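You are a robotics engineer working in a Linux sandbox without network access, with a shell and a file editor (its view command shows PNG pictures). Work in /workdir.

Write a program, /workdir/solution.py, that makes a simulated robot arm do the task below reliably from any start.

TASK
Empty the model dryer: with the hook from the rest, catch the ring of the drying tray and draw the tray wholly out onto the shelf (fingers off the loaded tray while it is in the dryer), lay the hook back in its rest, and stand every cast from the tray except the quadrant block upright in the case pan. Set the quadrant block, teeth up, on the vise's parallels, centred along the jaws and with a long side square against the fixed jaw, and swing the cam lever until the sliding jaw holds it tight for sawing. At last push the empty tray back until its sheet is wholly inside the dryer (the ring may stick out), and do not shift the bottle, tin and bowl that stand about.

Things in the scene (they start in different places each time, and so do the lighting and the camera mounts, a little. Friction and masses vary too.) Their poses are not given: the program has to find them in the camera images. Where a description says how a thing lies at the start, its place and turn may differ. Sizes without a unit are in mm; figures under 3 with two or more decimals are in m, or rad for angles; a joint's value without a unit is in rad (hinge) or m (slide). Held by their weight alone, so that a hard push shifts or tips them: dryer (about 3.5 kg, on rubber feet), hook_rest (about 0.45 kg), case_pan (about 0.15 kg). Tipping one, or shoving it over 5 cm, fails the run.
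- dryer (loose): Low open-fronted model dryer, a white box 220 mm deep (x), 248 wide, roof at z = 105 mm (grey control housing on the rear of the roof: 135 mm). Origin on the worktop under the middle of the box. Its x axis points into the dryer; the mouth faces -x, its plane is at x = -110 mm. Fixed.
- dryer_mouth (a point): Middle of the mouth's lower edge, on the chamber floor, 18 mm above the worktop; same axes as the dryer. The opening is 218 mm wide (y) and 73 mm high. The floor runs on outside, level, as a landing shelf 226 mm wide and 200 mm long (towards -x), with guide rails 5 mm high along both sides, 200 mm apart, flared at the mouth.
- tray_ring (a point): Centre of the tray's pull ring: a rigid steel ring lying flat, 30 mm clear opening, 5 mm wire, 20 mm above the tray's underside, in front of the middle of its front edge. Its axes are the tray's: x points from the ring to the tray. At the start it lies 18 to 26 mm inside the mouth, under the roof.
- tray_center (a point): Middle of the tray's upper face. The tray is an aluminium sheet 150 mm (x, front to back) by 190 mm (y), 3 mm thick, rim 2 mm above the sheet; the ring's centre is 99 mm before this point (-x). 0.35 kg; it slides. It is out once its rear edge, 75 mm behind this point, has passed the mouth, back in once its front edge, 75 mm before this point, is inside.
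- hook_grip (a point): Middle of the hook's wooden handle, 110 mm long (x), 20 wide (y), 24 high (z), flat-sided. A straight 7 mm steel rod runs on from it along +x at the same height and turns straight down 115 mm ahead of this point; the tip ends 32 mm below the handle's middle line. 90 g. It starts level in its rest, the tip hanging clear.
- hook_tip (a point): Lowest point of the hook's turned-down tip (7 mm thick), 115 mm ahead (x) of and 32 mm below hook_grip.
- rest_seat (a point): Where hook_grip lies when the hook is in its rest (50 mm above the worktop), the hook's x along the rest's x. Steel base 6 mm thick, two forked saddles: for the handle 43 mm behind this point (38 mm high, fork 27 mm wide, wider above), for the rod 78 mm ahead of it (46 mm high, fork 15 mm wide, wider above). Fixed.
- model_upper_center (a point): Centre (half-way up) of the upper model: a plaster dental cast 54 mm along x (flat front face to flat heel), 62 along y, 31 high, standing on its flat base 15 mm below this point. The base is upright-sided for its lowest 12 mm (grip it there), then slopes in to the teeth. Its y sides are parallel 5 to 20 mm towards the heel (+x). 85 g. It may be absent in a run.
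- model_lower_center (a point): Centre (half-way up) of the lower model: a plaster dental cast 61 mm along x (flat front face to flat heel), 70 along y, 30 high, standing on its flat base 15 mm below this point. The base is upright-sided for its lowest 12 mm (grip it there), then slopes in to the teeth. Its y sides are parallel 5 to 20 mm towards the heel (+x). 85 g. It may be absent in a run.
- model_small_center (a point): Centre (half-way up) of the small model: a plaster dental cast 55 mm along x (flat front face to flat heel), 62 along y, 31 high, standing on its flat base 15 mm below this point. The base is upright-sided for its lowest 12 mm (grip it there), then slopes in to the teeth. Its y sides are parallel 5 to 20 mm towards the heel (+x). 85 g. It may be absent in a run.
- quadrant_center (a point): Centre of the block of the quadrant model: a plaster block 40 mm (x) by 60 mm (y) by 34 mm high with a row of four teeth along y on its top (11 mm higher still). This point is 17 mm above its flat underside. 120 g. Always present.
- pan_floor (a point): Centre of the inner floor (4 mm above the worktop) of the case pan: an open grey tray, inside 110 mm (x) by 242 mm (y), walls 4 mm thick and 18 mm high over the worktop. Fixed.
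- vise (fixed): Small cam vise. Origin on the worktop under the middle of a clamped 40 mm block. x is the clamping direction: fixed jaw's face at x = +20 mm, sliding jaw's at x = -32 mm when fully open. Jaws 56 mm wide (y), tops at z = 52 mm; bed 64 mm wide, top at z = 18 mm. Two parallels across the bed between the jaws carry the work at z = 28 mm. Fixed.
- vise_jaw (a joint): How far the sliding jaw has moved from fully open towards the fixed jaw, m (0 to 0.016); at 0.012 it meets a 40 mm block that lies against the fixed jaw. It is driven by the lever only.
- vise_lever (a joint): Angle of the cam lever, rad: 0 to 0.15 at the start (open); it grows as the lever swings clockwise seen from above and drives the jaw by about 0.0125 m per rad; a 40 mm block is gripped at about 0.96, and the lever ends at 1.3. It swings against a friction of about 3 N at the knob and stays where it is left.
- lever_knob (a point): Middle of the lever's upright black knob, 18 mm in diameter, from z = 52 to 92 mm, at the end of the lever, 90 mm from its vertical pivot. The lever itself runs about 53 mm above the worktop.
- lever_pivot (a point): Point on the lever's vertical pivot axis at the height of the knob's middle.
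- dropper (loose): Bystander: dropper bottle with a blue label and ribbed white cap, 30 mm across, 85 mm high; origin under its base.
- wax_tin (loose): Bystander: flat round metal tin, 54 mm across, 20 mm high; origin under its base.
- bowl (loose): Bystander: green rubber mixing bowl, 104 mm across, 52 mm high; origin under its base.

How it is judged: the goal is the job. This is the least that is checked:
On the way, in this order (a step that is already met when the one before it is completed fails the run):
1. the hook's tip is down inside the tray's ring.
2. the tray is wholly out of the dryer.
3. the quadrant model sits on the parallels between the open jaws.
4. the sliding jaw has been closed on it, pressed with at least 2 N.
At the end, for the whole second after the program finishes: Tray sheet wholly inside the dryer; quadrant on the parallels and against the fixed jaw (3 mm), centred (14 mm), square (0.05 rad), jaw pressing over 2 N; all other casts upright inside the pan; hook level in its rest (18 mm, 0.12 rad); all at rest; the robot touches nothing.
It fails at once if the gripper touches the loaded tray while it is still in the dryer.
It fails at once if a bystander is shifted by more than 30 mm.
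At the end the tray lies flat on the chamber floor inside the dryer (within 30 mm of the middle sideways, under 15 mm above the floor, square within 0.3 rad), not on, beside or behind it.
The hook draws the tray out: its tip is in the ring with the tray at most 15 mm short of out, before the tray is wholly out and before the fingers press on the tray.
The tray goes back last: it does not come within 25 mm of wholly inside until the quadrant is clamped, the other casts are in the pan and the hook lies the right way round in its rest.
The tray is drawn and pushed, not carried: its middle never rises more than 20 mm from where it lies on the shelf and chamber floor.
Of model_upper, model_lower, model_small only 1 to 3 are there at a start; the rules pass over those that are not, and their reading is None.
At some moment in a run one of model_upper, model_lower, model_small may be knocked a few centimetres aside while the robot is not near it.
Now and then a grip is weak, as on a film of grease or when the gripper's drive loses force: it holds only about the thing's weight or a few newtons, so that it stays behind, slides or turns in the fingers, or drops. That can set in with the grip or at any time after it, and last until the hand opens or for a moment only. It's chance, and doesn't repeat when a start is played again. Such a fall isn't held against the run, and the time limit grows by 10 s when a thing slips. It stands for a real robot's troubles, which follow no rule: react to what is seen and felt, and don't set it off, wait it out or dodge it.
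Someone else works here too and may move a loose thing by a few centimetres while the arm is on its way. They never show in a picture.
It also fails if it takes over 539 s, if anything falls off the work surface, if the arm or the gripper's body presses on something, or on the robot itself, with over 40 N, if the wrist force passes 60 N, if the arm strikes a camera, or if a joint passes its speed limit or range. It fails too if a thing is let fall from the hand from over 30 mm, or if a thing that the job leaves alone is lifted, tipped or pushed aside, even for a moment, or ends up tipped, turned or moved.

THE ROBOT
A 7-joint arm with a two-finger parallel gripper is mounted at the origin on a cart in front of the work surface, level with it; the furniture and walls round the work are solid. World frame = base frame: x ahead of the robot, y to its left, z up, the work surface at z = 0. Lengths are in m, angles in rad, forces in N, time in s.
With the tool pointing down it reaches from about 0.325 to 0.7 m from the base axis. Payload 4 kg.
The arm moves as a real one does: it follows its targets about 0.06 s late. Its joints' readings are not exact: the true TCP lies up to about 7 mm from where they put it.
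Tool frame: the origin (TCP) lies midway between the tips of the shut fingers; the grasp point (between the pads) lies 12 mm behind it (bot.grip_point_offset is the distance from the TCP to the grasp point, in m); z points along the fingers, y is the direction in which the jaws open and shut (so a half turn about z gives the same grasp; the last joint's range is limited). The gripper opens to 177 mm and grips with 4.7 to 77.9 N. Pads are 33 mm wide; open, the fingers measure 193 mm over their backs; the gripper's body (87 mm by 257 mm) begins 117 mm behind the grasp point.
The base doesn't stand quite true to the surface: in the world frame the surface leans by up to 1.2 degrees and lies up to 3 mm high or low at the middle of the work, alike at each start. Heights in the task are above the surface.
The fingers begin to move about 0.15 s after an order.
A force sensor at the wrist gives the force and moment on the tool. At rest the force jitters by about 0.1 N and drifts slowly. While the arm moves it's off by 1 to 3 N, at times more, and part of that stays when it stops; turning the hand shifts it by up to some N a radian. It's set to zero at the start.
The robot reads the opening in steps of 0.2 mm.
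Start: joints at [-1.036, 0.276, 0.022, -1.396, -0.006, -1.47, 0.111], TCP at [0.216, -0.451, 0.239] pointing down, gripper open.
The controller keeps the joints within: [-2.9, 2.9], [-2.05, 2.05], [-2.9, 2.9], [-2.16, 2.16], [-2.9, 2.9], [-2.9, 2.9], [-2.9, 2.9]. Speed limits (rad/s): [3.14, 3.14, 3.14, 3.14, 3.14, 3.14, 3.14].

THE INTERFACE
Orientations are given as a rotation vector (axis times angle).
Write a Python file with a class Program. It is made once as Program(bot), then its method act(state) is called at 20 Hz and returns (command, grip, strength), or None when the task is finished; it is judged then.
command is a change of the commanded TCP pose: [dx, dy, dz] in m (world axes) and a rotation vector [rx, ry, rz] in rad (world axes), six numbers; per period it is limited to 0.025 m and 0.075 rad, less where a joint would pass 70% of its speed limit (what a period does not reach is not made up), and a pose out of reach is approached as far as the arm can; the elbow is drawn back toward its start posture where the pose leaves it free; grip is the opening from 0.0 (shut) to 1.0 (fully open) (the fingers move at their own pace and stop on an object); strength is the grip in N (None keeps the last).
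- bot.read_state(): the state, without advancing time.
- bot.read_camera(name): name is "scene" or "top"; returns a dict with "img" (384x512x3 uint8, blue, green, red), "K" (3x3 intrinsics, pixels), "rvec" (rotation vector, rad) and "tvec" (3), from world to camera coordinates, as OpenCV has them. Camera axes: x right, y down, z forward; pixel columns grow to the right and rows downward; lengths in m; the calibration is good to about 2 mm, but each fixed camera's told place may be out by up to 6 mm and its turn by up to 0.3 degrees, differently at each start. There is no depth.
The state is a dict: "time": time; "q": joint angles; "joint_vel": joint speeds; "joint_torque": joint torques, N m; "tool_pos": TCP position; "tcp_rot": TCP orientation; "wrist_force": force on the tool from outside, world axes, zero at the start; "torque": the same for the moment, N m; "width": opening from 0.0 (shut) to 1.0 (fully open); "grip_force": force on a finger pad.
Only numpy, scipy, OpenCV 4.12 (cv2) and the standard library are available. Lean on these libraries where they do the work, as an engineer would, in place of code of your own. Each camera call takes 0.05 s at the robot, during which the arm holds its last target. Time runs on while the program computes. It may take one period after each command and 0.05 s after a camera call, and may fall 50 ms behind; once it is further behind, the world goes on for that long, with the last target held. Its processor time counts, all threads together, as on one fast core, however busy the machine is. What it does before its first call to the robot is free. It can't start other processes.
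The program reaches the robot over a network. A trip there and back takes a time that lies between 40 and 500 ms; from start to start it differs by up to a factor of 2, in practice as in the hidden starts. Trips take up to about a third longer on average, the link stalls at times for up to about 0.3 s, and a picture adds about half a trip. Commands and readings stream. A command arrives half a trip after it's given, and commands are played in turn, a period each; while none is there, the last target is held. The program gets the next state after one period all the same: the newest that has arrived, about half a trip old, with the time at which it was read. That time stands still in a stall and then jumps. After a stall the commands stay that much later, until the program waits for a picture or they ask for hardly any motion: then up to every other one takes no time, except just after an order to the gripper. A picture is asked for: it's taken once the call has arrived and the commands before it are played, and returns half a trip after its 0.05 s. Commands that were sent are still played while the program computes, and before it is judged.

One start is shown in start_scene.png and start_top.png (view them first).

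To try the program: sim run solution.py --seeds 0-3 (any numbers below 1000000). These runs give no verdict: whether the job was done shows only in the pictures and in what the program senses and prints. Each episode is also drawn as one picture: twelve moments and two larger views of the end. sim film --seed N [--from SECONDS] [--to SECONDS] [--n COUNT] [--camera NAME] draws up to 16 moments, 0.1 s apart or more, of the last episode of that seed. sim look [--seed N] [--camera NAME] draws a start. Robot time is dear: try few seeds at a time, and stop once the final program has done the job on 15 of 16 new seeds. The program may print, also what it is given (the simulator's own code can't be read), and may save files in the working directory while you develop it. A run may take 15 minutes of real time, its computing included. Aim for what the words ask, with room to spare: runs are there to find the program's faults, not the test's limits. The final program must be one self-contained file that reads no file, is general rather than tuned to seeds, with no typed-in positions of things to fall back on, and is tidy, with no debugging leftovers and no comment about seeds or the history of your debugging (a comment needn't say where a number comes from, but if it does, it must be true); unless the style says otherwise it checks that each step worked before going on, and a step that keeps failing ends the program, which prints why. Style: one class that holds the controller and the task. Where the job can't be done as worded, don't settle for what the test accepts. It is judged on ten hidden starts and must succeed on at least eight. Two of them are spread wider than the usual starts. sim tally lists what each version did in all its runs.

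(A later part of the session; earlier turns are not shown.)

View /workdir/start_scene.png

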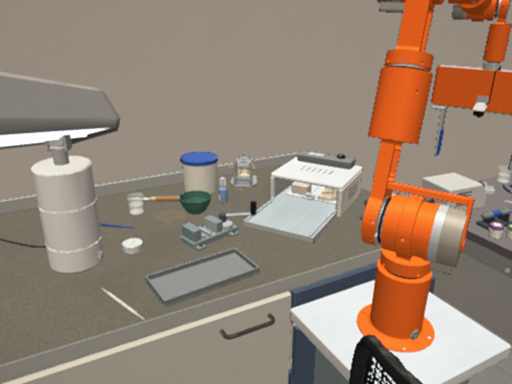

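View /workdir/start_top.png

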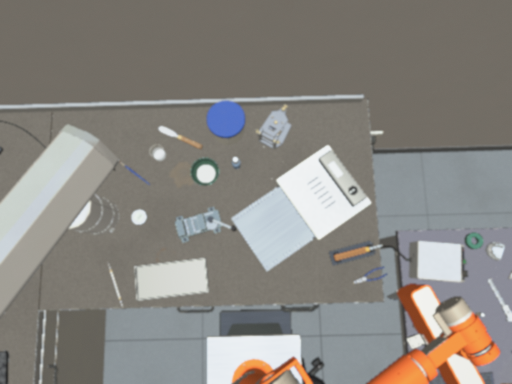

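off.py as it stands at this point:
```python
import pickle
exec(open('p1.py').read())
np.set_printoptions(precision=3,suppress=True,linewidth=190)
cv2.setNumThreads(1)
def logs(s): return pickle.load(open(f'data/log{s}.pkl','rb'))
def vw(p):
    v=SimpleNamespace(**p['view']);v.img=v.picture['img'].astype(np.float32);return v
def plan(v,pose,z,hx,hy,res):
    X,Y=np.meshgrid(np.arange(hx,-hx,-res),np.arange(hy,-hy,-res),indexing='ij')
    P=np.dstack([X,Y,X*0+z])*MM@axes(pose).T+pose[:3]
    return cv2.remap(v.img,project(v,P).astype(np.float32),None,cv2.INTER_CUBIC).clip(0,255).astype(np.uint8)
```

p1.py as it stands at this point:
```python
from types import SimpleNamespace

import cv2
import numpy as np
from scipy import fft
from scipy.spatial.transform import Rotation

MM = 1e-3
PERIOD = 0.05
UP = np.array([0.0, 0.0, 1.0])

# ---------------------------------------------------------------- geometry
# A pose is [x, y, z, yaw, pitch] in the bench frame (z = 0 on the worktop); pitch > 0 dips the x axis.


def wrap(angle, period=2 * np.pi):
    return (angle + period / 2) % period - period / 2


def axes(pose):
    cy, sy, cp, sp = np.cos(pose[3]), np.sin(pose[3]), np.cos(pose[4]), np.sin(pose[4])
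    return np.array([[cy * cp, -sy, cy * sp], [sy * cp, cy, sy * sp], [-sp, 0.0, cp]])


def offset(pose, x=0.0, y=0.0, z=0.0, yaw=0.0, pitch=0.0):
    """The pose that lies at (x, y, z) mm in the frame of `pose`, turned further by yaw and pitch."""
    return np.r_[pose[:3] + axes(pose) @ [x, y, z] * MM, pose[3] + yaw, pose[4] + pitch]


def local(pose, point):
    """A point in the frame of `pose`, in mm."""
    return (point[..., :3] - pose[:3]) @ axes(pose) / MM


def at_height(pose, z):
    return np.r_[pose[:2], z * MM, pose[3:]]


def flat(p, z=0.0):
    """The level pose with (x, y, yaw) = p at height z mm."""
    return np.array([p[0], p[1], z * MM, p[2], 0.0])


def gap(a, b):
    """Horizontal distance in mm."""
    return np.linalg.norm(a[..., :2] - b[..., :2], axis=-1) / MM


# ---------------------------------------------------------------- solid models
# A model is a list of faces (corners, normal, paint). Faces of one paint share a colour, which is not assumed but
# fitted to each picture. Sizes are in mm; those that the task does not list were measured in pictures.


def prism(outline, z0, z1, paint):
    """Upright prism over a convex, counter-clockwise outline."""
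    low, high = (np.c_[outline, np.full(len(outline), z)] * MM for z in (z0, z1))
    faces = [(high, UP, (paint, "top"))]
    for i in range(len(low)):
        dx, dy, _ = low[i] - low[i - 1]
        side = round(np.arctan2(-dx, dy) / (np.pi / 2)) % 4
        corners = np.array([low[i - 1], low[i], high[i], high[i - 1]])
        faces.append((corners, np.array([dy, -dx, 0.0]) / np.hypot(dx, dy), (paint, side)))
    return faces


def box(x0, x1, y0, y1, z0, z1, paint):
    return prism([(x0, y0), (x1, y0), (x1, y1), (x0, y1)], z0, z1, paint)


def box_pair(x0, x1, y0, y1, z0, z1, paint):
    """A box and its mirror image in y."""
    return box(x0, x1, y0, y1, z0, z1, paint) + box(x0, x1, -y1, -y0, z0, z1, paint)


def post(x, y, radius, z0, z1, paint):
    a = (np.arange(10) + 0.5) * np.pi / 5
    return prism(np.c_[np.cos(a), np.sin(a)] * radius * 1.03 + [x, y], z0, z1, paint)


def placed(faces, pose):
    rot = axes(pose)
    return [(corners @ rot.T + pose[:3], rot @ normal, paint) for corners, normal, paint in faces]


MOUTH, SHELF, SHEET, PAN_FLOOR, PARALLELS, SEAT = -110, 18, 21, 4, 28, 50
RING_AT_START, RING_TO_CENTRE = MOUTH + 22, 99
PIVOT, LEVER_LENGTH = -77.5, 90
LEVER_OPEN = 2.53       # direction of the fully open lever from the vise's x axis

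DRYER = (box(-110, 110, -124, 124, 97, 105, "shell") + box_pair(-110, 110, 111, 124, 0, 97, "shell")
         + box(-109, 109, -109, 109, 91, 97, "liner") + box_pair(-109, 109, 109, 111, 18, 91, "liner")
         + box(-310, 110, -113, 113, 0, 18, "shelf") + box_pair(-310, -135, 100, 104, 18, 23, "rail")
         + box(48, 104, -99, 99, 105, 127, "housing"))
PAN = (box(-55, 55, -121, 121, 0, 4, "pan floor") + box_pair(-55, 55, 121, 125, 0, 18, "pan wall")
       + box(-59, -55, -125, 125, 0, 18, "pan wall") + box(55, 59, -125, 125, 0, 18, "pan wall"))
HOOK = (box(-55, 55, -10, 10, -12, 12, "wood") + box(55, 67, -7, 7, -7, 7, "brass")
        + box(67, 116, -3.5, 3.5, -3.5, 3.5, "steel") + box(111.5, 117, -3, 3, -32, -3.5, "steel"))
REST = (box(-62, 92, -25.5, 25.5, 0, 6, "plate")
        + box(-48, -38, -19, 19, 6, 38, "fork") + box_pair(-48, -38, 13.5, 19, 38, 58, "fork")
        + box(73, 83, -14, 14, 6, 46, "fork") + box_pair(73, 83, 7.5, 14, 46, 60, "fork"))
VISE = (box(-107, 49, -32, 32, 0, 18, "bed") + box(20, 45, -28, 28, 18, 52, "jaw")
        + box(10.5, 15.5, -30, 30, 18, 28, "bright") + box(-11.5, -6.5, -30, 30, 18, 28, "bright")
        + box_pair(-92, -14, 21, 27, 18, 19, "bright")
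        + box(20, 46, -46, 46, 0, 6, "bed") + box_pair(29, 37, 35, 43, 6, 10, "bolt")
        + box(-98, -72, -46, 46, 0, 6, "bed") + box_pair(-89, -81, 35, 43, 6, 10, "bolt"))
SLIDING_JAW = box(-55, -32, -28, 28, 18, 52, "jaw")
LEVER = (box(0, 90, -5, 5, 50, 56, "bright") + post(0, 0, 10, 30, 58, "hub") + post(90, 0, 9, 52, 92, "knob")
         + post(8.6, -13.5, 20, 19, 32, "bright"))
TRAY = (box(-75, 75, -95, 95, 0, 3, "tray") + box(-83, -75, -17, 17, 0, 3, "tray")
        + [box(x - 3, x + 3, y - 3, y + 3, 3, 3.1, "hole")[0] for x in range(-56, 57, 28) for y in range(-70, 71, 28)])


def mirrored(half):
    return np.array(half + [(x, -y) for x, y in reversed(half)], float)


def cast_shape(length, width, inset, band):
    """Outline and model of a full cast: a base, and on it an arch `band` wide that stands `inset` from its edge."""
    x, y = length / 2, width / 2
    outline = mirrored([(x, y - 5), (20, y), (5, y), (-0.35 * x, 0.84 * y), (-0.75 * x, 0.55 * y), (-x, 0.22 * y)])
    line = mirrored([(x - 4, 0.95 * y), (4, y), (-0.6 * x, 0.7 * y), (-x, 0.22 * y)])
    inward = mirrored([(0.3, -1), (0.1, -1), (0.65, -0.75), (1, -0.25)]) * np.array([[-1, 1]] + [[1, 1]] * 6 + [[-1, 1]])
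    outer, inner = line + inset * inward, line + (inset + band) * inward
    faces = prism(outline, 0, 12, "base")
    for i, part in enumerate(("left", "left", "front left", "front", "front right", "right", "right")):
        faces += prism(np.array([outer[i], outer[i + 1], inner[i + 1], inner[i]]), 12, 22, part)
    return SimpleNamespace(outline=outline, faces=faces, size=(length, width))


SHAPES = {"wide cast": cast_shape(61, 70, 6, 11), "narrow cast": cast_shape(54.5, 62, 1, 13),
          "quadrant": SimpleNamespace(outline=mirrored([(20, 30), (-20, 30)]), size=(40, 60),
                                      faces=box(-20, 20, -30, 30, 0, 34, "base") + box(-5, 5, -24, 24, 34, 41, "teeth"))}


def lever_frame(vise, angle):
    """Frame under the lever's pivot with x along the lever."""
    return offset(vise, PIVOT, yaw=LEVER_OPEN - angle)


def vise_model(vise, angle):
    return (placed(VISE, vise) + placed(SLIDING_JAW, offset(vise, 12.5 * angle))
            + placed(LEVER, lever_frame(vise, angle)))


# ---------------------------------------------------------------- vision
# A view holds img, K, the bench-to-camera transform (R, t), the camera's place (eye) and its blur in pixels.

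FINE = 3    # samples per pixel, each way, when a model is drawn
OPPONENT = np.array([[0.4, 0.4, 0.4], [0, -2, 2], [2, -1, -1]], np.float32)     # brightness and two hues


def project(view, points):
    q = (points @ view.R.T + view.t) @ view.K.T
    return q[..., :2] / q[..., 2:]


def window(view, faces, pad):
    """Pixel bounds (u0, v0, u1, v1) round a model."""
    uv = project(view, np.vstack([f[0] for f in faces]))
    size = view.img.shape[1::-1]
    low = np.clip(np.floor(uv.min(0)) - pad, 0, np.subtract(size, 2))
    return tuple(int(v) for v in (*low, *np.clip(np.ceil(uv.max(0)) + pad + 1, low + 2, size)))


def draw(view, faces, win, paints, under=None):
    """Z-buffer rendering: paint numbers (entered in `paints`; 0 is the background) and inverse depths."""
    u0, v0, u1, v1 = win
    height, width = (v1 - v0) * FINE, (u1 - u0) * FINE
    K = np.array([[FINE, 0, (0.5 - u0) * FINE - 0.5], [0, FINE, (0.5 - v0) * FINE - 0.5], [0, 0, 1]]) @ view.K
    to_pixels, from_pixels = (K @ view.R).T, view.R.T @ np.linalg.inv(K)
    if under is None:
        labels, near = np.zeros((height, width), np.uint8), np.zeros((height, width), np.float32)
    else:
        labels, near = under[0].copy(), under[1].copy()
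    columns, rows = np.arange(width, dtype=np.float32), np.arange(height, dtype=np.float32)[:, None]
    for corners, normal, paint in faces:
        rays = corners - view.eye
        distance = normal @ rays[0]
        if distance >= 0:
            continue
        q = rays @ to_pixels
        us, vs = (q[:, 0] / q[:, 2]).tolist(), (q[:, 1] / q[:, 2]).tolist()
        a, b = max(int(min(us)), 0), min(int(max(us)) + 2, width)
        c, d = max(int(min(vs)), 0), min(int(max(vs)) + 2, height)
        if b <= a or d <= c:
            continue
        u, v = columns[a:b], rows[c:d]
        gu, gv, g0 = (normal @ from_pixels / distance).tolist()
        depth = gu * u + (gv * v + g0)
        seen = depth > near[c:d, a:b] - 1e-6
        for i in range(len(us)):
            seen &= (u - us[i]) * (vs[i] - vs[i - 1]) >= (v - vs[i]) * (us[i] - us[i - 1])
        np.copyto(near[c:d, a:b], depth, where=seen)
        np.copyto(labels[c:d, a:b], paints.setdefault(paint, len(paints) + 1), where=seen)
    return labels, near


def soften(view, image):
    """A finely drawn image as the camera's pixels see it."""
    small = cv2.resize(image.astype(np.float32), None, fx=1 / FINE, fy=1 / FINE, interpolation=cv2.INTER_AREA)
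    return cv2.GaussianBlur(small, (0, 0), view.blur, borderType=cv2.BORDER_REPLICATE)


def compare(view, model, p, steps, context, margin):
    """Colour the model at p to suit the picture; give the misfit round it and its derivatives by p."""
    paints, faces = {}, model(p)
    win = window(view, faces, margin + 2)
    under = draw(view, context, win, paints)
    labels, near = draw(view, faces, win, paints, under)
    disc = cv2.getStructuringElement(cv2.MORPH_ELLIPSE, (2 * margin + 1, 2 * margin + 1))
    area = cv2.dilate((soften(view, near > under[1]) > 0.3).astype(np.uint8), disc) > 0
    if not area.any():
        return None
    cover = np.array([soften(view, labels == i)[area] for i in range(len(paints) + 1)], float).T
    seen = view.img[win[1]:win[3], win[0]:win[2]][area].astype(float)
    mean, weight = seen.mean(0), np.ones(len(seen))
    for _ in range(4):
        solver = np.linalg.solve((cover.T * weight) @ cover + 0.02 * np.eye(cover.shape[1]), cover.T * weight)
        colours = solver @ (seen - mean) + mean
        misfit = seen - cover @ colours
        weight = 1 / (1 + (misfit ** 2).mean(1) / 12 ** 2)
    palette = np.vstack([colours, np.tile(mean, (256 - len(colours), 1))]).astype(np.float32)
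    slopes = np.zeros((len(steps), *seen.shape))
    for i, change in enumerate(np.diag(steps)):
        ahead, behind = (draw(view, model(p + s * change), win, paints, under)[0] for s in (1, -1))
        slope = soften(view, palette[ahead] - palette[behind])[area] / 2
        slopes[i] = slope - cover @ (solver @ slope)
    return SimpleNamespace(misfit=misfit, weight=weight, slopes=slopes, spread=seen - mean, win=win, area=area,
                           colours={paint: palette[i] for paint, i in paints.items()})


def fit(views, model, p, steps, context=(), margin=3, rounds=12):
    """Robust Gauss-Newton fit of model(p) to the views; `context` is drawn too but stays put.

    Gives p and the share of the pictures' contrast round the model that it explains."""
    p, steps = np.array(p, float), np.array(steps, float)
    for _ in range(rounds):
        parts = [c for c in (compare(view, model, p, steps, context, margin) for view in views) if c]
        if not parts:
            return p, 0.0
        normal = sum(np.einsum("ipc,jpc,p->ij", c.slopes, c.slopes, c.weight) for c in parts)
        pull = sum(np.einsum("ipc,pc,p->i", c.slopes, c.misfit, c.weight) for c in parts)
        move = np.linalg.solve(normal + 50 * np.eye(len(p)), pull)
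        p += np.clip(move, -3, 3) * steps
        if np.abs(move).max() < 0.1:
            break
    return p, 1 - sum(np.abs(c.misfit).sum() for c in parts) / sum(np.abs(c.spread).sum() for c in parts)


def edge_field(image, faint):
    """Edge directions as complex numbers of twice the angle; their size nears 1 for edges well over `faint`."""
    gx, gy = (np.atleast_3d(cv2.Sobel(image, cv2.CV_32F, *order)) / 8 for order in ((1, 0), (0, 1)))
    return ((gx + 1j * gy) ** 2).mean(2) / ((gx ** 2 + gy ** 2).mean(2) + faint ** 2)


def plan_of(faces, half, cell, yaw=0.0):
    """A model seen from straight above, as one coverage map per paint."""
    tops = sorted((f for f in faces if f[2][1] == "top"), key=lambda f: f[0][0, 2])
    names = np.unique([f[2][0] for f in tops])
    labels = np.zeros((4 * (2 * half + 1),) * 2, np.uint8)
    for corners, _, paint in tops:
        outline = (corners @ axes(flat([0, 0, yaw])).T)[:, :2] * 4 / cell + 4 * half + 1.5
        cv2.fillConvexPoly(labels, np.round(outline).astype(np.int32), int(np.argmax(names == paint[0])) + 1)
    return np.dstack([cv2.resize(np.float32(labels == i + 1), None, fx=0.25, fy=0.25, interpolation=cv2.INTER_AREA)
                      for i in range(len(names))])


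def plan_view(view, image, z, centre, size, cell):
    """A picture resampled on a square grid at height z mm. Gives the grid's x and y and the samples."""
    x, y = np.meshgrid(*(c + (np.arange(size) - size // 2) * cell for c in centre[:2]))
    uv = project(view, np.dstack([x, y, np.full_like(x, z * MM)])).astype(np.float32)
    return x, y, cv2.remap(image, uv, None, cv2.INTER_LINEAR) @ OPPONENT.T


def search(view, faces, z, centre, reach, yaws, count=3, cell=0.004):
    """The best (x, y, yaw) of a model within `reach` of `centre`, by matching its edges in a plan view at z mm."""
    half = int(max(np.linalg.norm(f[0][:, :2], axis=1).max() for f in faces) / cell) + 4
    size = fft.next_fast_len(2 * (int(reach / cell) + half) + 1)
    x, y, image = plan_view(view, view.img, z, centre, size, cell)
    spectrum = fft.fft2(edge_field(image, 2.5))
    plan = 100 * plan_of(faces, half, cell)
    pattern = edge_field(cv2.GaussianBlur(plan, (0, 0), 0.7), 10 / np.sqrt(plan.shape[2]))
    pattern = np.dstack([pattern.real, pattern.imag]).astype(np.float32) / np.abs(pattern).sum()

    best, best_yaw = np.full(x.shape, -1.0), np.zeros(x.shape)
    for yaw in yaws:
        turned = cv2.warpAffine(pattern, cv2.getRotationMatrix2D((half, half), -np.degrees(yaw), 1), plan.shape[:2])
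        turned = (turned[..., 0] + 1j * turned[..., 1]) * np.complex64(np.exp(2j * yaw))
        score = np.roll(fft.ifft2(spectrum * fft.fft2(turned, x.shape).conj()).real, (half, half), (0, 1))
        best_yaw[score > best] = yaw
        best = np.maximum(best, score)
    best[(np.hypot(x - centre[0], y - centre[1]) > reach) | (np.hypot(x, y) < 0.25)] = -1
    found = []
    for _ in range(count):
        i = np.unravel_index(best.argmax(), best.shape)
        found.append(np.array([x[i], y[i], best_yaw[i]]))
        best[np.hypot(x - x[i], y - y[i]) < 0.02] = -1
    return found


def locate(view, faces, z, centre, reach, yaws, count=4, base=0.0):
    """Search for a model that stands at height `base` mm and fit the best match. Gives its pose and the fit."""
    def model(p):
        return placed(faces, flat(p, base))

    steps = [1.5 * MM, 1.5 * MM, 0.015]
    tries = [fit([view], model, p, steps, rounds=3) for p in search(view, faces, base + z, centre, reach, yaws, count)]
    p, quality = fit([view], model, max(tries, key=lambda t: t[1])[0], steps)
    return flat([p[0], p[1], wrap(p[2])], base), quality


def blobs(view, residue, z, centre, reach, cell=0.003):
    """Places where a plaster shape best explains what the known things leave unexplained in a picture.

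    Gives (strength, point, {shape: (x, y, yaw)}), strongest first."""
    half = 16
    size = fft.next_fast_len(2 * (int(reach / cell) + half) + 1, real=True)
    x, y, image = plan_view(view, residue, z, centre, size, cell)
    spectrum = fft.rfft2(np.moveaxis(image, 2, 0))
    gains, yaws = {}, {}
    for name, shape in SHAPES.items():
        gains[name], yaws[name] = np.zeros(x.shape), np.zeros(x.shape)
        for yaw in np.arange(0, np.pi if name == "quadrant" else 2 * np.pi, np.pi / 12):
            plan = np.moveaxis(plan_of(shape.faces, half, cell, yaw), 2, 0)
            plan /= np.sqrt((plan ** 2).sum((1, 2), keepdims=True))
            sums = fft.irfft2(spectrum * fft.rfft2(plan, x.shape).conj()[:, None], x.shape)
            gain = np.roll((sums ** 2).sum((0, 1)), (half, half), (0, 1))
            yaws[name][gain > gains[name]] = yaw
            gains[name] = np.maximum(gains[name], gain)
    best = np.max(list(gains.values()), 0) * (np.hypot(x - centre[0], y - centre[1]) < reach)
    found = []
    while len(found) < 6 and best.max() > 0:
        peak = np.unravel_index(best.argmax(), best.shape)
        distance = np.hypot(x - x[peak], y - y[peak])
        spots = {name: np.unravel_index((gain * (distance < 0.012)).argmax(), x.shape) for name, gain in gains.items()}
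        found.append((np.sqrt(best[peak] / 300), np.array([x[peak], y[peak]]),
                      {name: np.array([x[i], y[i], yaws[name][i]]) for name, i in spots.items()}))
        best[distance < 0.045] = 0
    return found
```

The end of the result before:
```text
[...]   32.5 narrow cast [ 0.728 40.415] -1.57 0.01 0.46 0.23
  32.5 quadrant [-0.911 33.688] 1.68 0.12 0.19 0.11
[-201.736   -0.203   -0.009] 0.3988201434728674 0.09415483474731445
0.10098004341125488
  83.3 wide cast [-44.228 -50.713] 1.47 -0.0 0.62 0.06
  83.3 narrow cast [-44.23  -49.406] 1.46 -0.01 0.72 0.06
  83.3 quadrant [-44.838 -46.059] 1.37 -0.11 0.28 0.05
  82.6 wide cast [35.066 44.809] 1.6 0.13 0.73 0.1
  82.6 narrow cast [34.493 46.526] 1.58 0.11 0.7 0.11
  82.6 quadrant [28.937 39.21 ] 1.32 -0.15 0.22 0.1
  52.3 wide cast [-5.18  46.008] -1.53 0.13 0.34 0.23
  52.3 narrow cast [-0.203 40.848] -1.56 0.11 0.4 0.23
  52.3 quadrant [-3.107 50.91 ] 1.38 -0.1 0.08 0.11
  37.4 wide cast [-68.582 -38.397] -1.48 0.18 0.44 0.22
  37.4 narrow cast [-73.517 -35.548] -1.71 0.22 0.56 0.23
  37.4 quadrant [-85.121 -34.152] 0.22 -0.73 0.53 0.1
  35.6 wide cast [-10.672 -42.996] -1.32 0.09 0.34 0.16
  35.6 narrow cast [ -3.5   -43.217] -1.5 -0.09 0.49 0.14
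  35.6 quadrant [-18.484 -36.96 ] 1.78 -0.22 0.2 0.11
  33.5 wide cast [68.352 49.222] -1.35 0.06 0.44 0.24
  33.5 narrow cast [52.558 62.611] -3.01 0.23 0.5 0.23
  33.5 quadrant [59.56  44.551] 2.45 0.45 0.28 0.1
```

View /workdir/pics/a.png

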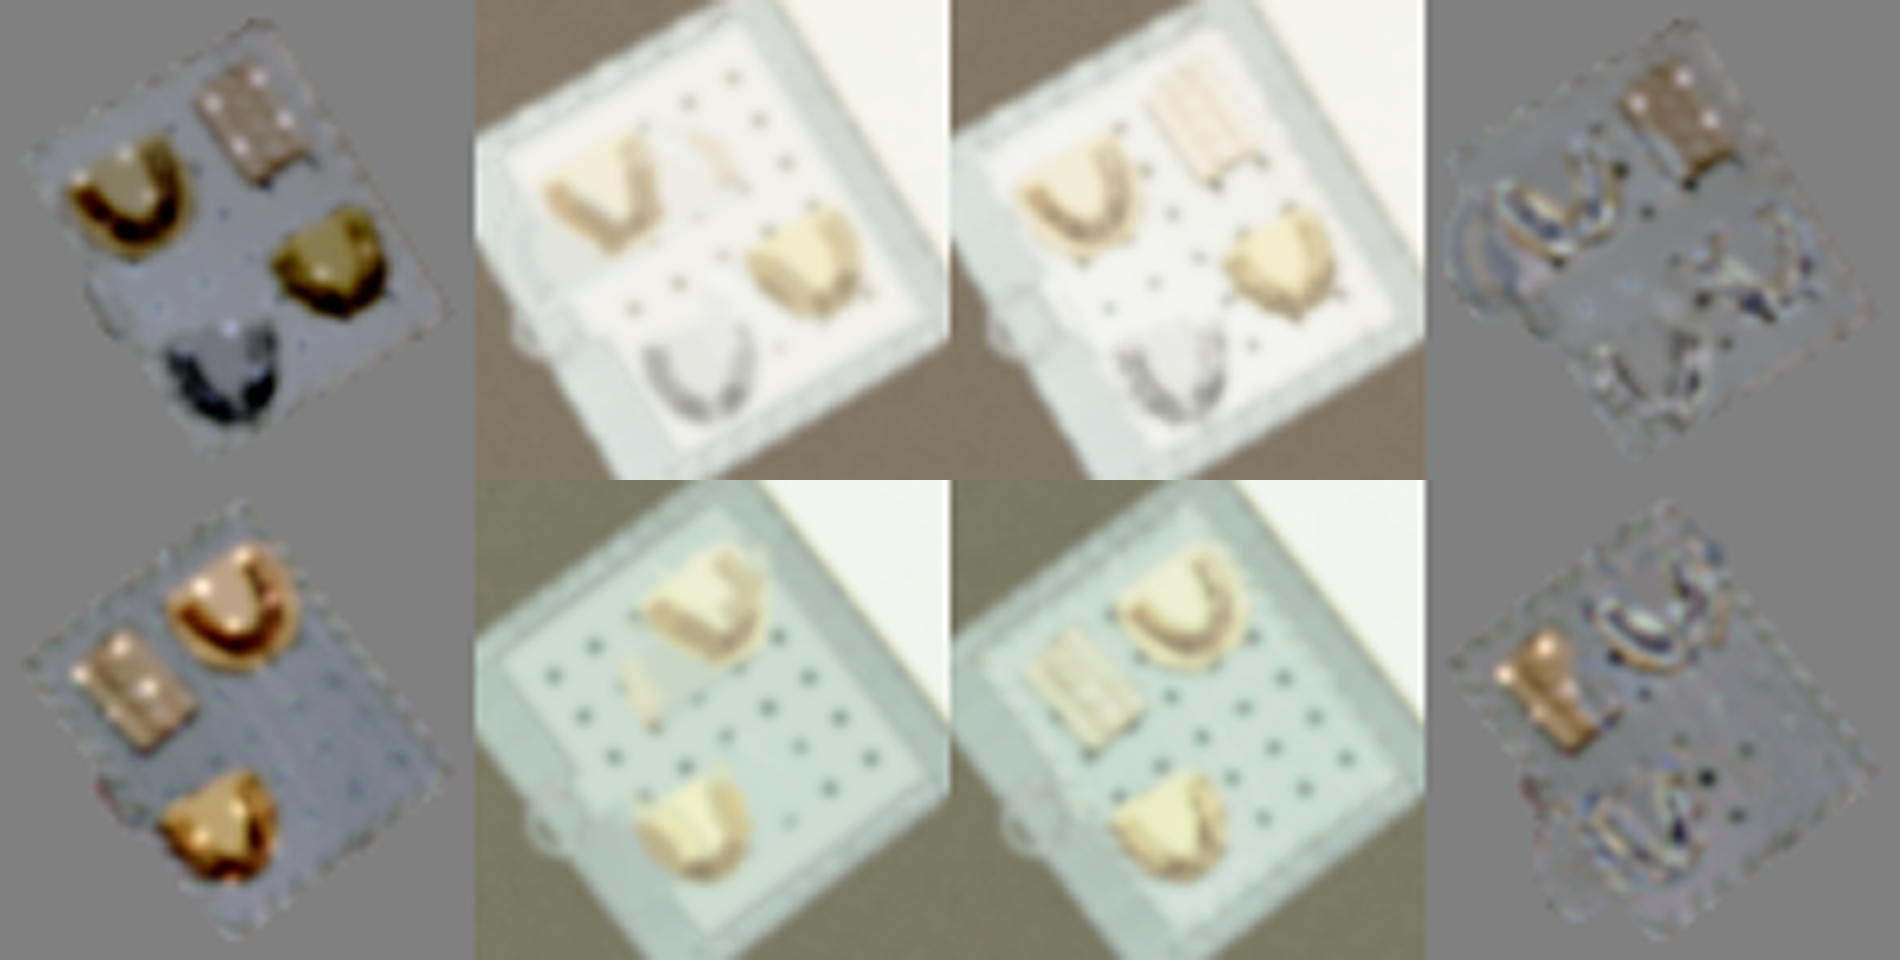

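```bash
cd /workdir; cat > t7.py <<'E'
from off import *
def shape(L,W,g):
    x,y=L/2,W/2
    ch,f1,f2,fy, xo,yo,xi,yi,xh,sq,z=g
    outline=mirrored([(x,y-ch),(20,y),(5,y),(-0.35*x,f1),(-0.75*x,f2),(-x,fy)])
    def arch(xf,yy): 
        a=np.radians([0,35,70]); 
        return mirrored([(xh,yy)]+[(sq+(xf-sq)*np.sin(t)/np.sin(a[-1]),yy*np.cos(t)) for t in a])
    outer,inner=arch(xo,yo),arch(xi,yi)
    faces=prism(outline,0,12,'base')
    for i,part in enumerate(("left", "left", "front left", "front", "front right", "right", "right")):
        faces+=prism(np.array([outer[i],outer[i+1],inner[i+1],inner[i]]),12,z,part)
    return faces
ims=[]
G={'w':(61,70,[4,30,19,8,-23,29,-12,18,23,10,22]),'n':(54.5,62,[4,26,17,7,-26,30,-13,16,24,10,22])}
for s,k,(x,y,a) in[(0,'n',(36,-44.5,1.57)),(0,'n',(-42.6,-64.5,1.31)),(1,'n',(-44,-49.4,1.46)),(0,'w',(-36,43,1.58)),(1,'w',(35,45,1.6))]:
    L,P=logs(s);v=vw(P[-1]);d,q=locate(v,DRYER,60,[.5,0],.5,np.arange(0,6.3,.1),1)
    ctx=placed(DRYER,d)
    p,q=fit([v],lambda p:placed(TRAY,offset(d,p[0],p[1],18,p[2])),[-204,0,0],[1.5,1.5,.015],ctx)
    tray=offset(d,p[0],p[1],18,p[2]);ctx+=placed(TRAY,tray);l,w,g=G[k]
    m=lambda p:placed(shape(l,w,p[3:]),offset(tray,p[0],p[1],3,p[2]))
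    p,q=fit([v],m,np.r_[x,y,a,g],[1.5,1.5,.05]+[1.2]*9+[2,1.5],ctx,2,25);print(s,k,p.round(1),p[2],q)
    c=compare(v,m,p,np.ones(14),ctx,2);r=np.zeros_like(v.img);u0,v0,u1,v1=c.win;r[v0:v1,u0:u1][c.area]=c.misfit
    print({k:x.round() for k,x in c.colours.items() if k[1]=='top'})
    ims.append(cv2.resize(np.vstack([v.img[v0:v1,u0:u1],(v.img-r)[v0:v1,u0:u1],128+2*r[v0:v1,u0:u1]]).clip(0,255).astype(np.uint8),(380,1140),interpolation=cv2.INTER_CUBIC))
cv2.imwrite('pics/a.png',np.hstack(ims))
E
OMP_NUM_THREADS=1 python3 t7.py; sim film --seed 0 --from 106 --to 106.5 --n 1 --camera top
```

View /workdir/pics/a.png

```text
0 n [ 36.5 -44.4   1.6   5.7  22.7  12.    0.7 -25.4  28.9 -12.9  16.1  20.5   8.8  23.3] 1.550587997501339 0.8477373465585409
{('shell', 'top'): array([195., 218., 224.], dtype=float32), ('liner', 'top'): array([195., 218., 224.], dtype=float32), ('shelf', 'top'): array([208., 215., 213.], dtype=float32), ('rail', 'top'): array([195., 218., 224.], dtype=float32), ('tray', 'top'): array([240., 244., 243.], dtype=float32), ('hole', 'top'): array([129., 156., 160.], dtype=float32), ('base', 'top'): array([201., 235., 242.], dtype=float32), ('left', 'top'): array([150., 190., 206.], dtype=float32), ('front left', 'top'): array([122., 153., 168.], dtype=float32), ('front', 'top'): array([135., 169., 183.], dtype=float32), ('front right', 'top'): array([131., 163., 176.], dtype=float32), ('right', 'top'): array([171., 207., 218.], dtype=float32)}
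0 n [-43.2 -65.6   1.3  -1.2  25.5  13.6   8.3 -24.8  29.6 -11.8  14.2  21.4  13.7  18.2] 1.3080841990928855 0.8472088118031313
{('shell', 'top'): array([213., 219., 218.], dtype=float32), ('liner', 'top'): array([213., 219., 218.], dtype=float32), ('shelf', 'top'): array([213., 218., 213.], dtype=float32), ('rail', 'top'): array([199., 207., 201.], dtype=float32), ('tray', 'top'): array([238., 244., 243.], dtype=float32), ('hole', 'top'): array([193., 202., 200.], dtype=float32), ('base', 'top'): array([228., 233., 232.], dtype=float32), ('left', 'top'): array([175., 182., 182.], dtype=float32), ('front left', 'top'): array([154., 161., 161.], dtype=float32), ('front', 'top'): array([183., 191., 190.], dtype=float32), ('front right', 'top'): array([150., 157., 156.], dtype=float32), ('right', 'top'): array([198., 206., 205.], dtype=float32)}
1 n [-44.4 -48.4   1.5  10.9  24.9  20.8   7.2 -26.5  31.7 -13.6  15.8  20.9  15.6  22.6] 1.4588999818740291 0.7364839834629714
{('shell', 'top'): array([179., 207., 203.], dtype=float32), ('liner', 'top'): array([179., 207., 203.], dtype=float32), ('shelf', 'top'): array([186., 192., 174.], dtype=float32), ('rail', 'top'): array([179., 207., 203.], dtype=float32), ('tray', 'top'): array([210., 220., 204.], dtype=float32), ('hole', 'top'): array([ 97., 113.,  93.], dtype=float32), ('base', 'top'): array([195., 237., 236.], dtype=float32), ('left', 'top'): array([146., 186., 193.], dtype=float32), ('front left', 'top'): array([124., 155., 164.], dtype=float32), ('front', 'top'): array([121., 156., 169.], dtype=float32), ('front right', 'top'): array([128., 167., 179.], dtype=float32), ('right', 'top'): array([155., 204., 212.], dtype=float32)}
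0 w [-37.6  42.5   1.6   5.1  32.1  22.6   0.6 -25.   28.5 -12.4  15.4  17.6   9.7  42.2] 1.5626236457530254 0.8508710524825143
{('shelf', 'top'): array([216., 221., 214.], dtype=float32), ('rail', 'top'): array([202., 220., 226.], dtype=float32), ('tray', 'top'): array([239., 243., 242.], dtype=float32), ('hole', 'top'): array([134., 161., 163.], dtype=float32), ('base', 'top'): array([212., 235., 241.], dtype=float32), ('left', 'top'): array([130., 168., 192.], dtype=float32), ('front left', 'top'): array([125., 151., 167.], dtype=float32), ('front', 'top'): array([146., 173., 189.], dtype=float32), ('front right', 'top'): array([137., 163., 177.], dtype=float32), ('right', 'top'): array([165., 193., 206.], dtype=float32)}
1 w [ 34.6  45.4   1.6  11.6  32.1  21.6   9.6 -25.3  29.7 -11.9  17.6  19.4  12.9  26.3] 1.5791679281023876 0.8169370258153517
{('shell', 'top'): array([185., 211., 207.], dtype=float32), ('liner', 'top'): array([185., 211., 207.], dtype=float32), ('shelf', 'top'): array([179., 193., 177.], dtype=float32), ('rail', 'top'): array([185., 211., 207.], dtype=float32), ('tray', 'top'): array([209., 220., 204.], dtype=float32), ('hole', 'top'): array([ 93., 105.,  86.], dtype=float32), ('base', 'top'): array([204., 237., 236.], dtype=float32), ('left', 'top'): array([124., 166., 185.], dtype=float32), ('front left', 'top'): array([113., 143., 157.], dtype=float32), ('front', 'top'): array([133., 164., 176.], dtype=float32), ('front right', 'top'): array([139., 174., 186.], dtype=float32), ('right', 'top'): array([170., 204., 212.], dtype=float32)}
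picture: /workdir/pics/part_0_0.png
```

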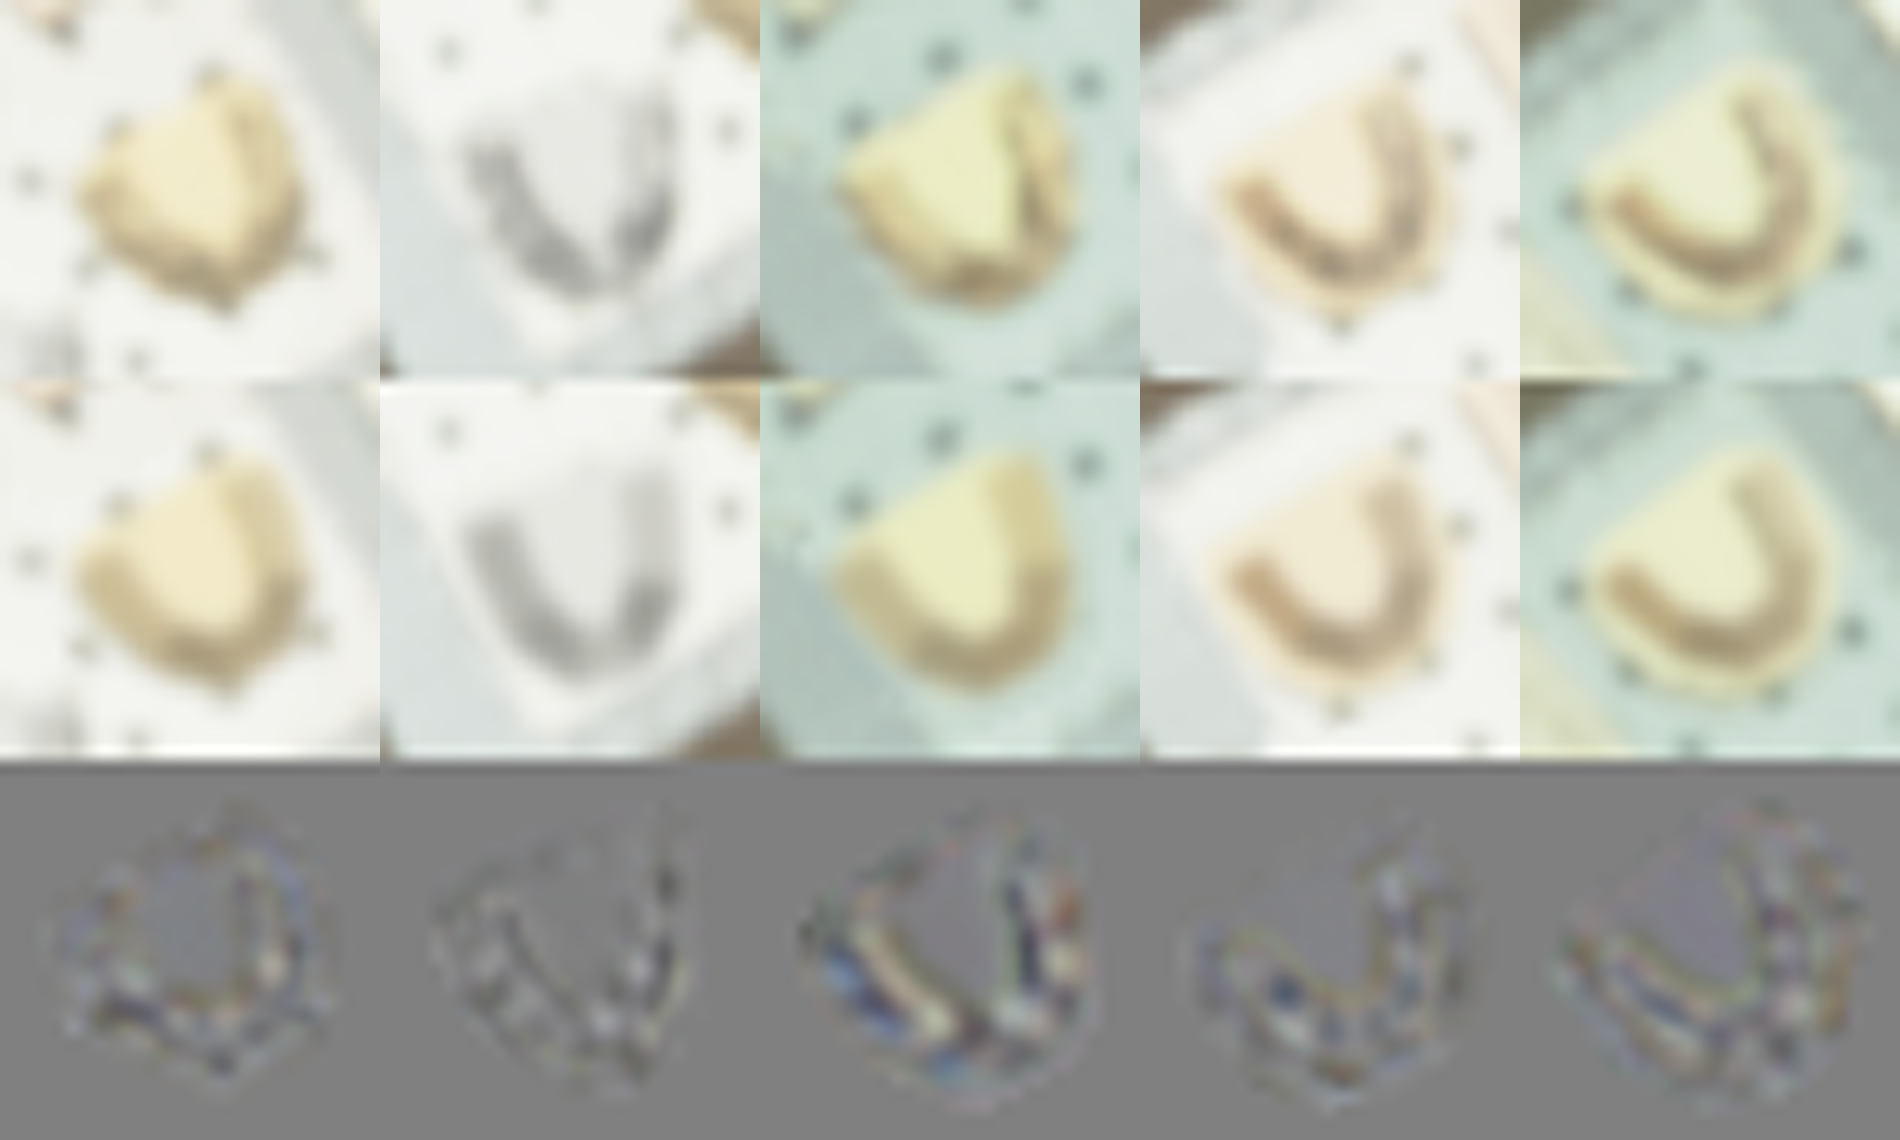

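```bash
cd /workdir; python3 - <<'E'
s=open('p1.py').read()
a=s.index('def cast_shape');b=s.index('def lever_frame')
s=s[:a]+'''def cast_shape(length, width, shoulder, cheek):
    """Outline and model of a full cast: a D-shaped base with its heel at +x, and the arch of teeth on it."""
    x, y = length / 2, width / 2
    outline = mirrored([(x, y - 5), (20, y), (5, y), (-0.35 * x, shoulder), (-0.75 * x, cheek), (-x, 7)])
    outer = mirrored([(20, 29.5), (11, 29.5), (-11, 24), (-25.5, 10)])
    inner = mirrored([(20, 16), (11, 16), (-3.5, 13), (-12.5, 5.5)])
    faces = prism(outline, 0, 12, "base")
    for i, part in enumerate(("left", "left", "front left", "front", "front right", "right", "right")):
        faces += prism(np.array([outer[i], outer[i + 1], inner[i + 1], inner[i]]), 12, 24, part)
    return SimpleNamespace(outline=outline, faces=faces, size=(length, width))


SHAPES = {
    "wide cast": cast_shape(61, 70, 32, 22),
    "narrow cast": cast_shape(54.5, 62, 25, 16),
    "quadrant": SimpleNamespace(outline=mirrored([(20, 30), (-20, 30)]), size=(40, 60),
                                faces=box(-20, 20, -30, 30, 0, 34, "base") + box(-6, 6, -25, 25, 34, 41, "teeth")),
}


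def hand_model(width):
    half = width / 2
    return (box(-16.5, 16.5, half, half + 10, 0, 129, "finger") + box(-16.5, 16.5, -half - 10, -half, 0, 129, "thumb")
            + box(-44, 44, -129, 129, 129, 237, "body"))


'''+s[b:]
open('p1.py','w').write(s)
E
cat > t8.py <<'E'
from off import *
import time
def shifted(v,d): 
    w=SimpleNamespace(**vars(v));w.eye=v.eye+d;w.t=-w.R@w.eye;return w
ims=[]
for s in(0,1):
    L,P=logs(s);v=vw(P[2]);d,q=locate(v,DRYER,60,[.5,0],.5,np.arange(0,6.3,.1),1)
    sc=vw(P[3]);across=sc.R[:2];ctx=placed(DRYER,d)
    t=time.time()
    p,q=fit([sc],lambda p:placed(DRYER+placed(TRAY,flat([.011,0,0],18)),d+np.r_[p@across,0,0]),[0,0],[.002,.002],margin=2,rounds=20);sh=-p@across;print('reg',p,q,time.time()-t)
    for i in(7,9,11,13,15,17):
        sc=shifted(vw(P[i]),sh);tcp=P[i]['tcp'];c2=ctx+placed(hand_model(20),tcp);o=[]
        m=lambda p:placed(HOOK,offset(tcp,p[0],0,p[1],pitch=p[2]))
        for p0 in([-15,11.5,0],[0,11.5,0],[-15,11.5,.2],[15,5,0]):
            p,q=fit([sc],m,p0,[2,1.5,.03],c2,2);o.append(np.r_[p,q].round(2))
        print(s,P[i]['tag'],*o)
        c=compare(sc,m,o[0][:3],np.ones(3),c2,2);r=np.zeros_like(sc.img);u0,v0,u1,v1=c.win;r[v0:v1,u0:u1][c.area]=c.misfit
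        ims.append(cv2.resize(np.vstack([sc.img[v0:v1,u0:u1],(sc.img-r)[v0:v1,u0:u1]]).clip(0,255).astype(np.uint8),(320,560),interpolation=cv2.INTER_CUBIC))
    shelf=placed(box(-310,-60,-100,100,18,18.1,'shelf'),d)
    for i in(2,10,12,14,20):
      for nm,views in(('top',[vw(P[i])]),('both',[vw(P[i]),shifted(vw(P[i+1]),sh)])):
        t=time.time();xs=np.arange(-235,30,7.)
        Q=[fit(views,lambda p:shelf+placed(TRAY,offset(d,x,0,18)),[],[],ctx,1,1)[1] if False else -sum(np.log1p((compare(w,lambda p:shelf+placed(TRAY,offset(d,x,0,18)),np.zeros(0),[],ctx,1).misfit**2).mean(1)/36).sum() for w in views) for x in xs]
        k=np.argsort(Q)[::-1][:4];t1=time.time()
        p,q=fit(views,lambda p:placed(TRAY,offset(d,p[0],p[1],18,p[2])),[xs[k[0]],0,0],[1.5,1.5,.015],ctx,2)
        print(P[i]['tag'],nm,'exp',(local(d,P[i]['tcp'])[0]+100+11.5+99).round(),xs[k],(np.array(Q)[k]-max(Q)).round(),p,round(t1-t,2))
cv2.imwrite('pics/a.png',np.vstack([np.hstack(ims[:6]),np.hstack(ims[6:])]))
E
OMP_NUM_THREADS=1 python3 t8.py
```

View /workdir/pics/a.png

```text
reg [0.013 0.004] 0.8055372618921653 0.8293914794921875
0 stage [-6.85 12.39  0.01  0.63] [-6.52 12.77  0.    0.63] [-6.97 12.45  0.02  0.64] [-5.24 12.41  0.    0.6 ]
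0 insert [-7.32 11.11  0.03  0.65] [-7.04 13.04 -0.01  0.59] [-7.27 11.11  0.03  0.64] [-4.15 10.46  0.03  0.55]
0 pull [-7.77 12.4   0.02  0.68] [-6.79 12.51  0.01  0.66] [-7.84 12.76  0.02  0.69] [ 0.23 10.41  0.02  0.49]
0 pull [-10.85  13.07   0.     0.71] [-8.79 12.99  0.    0.7 ] [-10.86  13.1    0.     0.71] [-4.82 12.86 -0.01  0.64]
0 pull [-10.9   13.9    0.01   0.71] [-9.78 13.92  0.    0.71] [-12.03  13.45   0.04   0.7 ] [10.4  -0.19  0.05  0.51]
0 unhook [-12.37  13.66   0.01   0.66] [-12.05  13.6    0.01   0.65] [-12.27  13.71   0.01   0.65] [11.64 10.4   0.06  0.47]
park top exp 176.0 [-137. -130. -123. -144.] [ 0. -0. -2. -5.] [-123.14   -14.988   -0.023] 0.63
park both exp 176.0 [-144. -151. -158. -165.] [  0. -11. -25. -44.] [-142.353   -7.188   -0.057] 1.09
pull top exp -50.0 [-46. -39. -32. -53.] [  0.  -1. -43. -69.] [-44.354   0.557   0.015] 0.62
pull both exp -50.0 [-221. -214. -228. -207.] [  0. -24. -50. -50.] [-226.242    2.473   -0.008] 1.07
pull top exp -130.0 [-123.  -95. -116. -102.] [   0. -151. -188. -211.] [-124.864    0.162    0.001] 0.63
pull both exp -130.0 [-123. -130. -137. -116.] [   0. -128. -303. -337.] [-124.727   -0.045   -0.006] 1.09
pull top exp -204.0 [-200. -193. -207. -172.] [   0. -569. -649. -888.] [-199.628    0.583    0.001] 0.64
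pull both exp -204.0 [-200. -193. -207. -186.] [    0.  -599.  -675. -1003.] [-199.623    0.559   -0.   ] 1.07
park2 top exp 176.0 [-200. -193. -207. -186.] [   0. -496. -568. -811.] [-199.672    0.686    0.001] 0.63
park2 both exp 176.0 [-200. -193. -207. -186.] [   0. -573. -601. -947.] [-199.608    0.595   -0.001] 1.1
reg [0.004 0.002] 0.7653105004688686 0.3604276180267334
1 stage [-6.91  9.65  0.02  0.61] [-5.96  9.99  0.01  0.6 ] [-6.94 10.02  0.03  0.61] [-2.58  8.9   0.02  0.52]
1 insert [-4.69  8.77  0.02  0.58] [-2.5   9.42 -0.02  0.54] [-4.57  8.63  0.02  0.58] [-3.43  8.82  0.    0.55]
1 pull [-6.66 10.66 -0.    0.58] [-5.69 10.71 -0.01  0.58] [-6.73 10.84  0.    0.6 ] [-3.78 11.85 -0.05  0.49]
1 pull [-7.75 10.26 -0.03  0.61] [-7.41 10.45 -0.03  0.6 ] [-9.47  9.77 -0.    0.63] [-7.07 10.39 -0.03  0.6 ]
1 pull [-11.26  10.66   0.01   0.65] [-8.64 11.36 -0.03  0.64] [-11.35  10.52   0.02   0.65] [-8.24 11.39 -0.03  0.63]
1 unhook [-8.65  9.58  0.    0.72] [-7.79  9.64  0.    0.72] [-7.86  9.71  0.01  0.72] [-7.98  9.71  0.    0.72]
park top exp 132.0 [-102. -109.  -95. -116.] [ 0. -0. -2. -4.] [-105.456   -1.14    -0.005] 0.67
park both exp 132.0 [-144. -151. -228. -158.] [  0. -25. -28. -53.] [-160.774    0.515   -0.015] 1.12
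pull top exp -49.0 [ -46.  -39. -144.  -53.] [   0.  -39.  -41. -108.] [-48.65    0.253  -0.003] 0.69
pull both exp -49.0 [-228. -221. -235. -193.] [  0.  -0. -36. -64.] [-227.767   -1.816    0.014] 1.14
pull top exp -130.0 [-130. -123. -116. -102.] [   0.  -30. -186. -218.] [-127.321   -0.415   -0.007] 0.68
pull both exp -130.0 [-130. -123. -116. -137.] [   0.  -79. -398. -430.] [-127.215   -0.548   -0.01 ] 1.14
pull top exp -204.0 [-200. -207. -193. -214.] [    0.  -551.  -727. -1144.] [-201.477   -0.289   -0.01 ] 0.68
pull both exp -204.0 [-200. -207. -193. -214.] [    0.  -715.  -838. -1310.] [-201.263   -0.448   -0.008] 1.16
park2 top exp 132.0 [-200. -207. -193. -214.] [    0.  -546.  -722. -1134.] [-201.484   -0.273   -0.009] 0.68
park2 both exp 132.0 [-200. -207. -193. -214.] [    0.  -880.  -976. -1477.] [-201.057   -0.432   -0.01 ] 1.12
```

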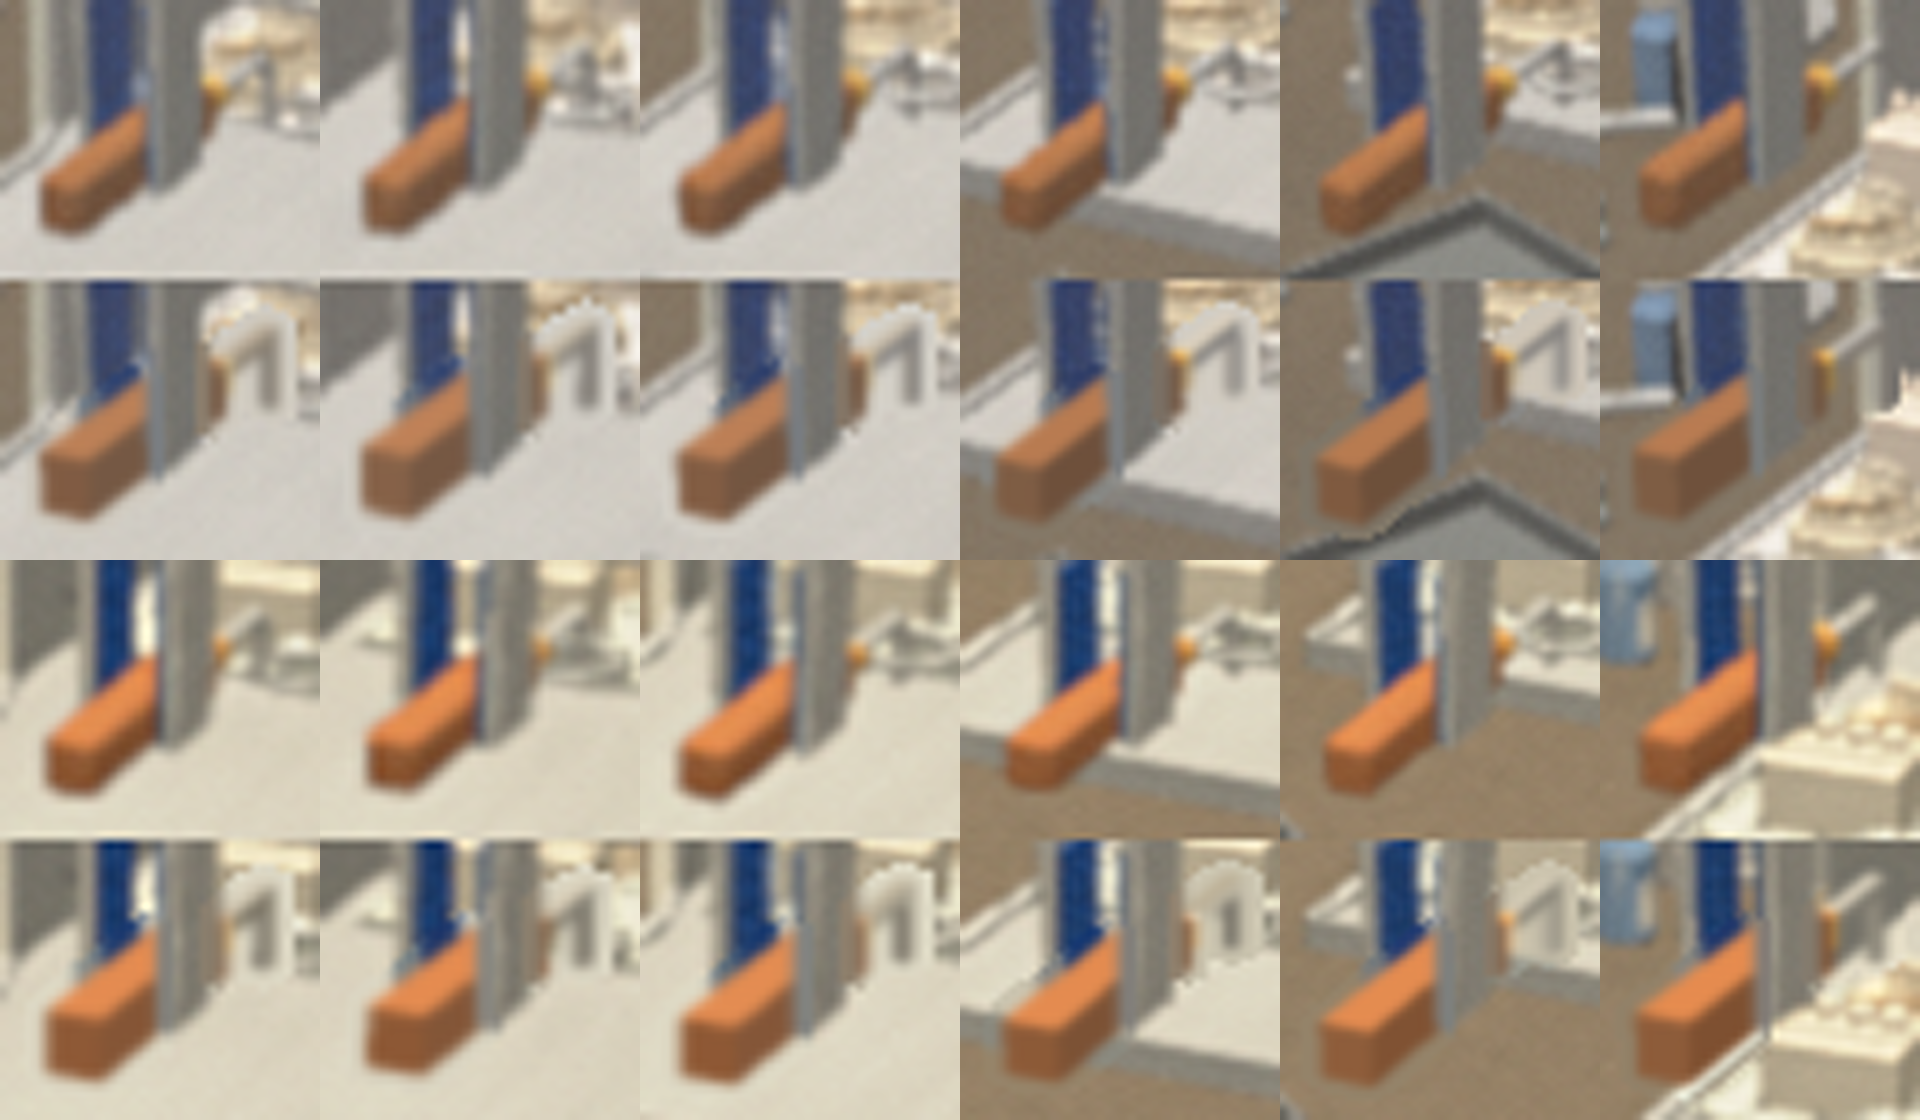

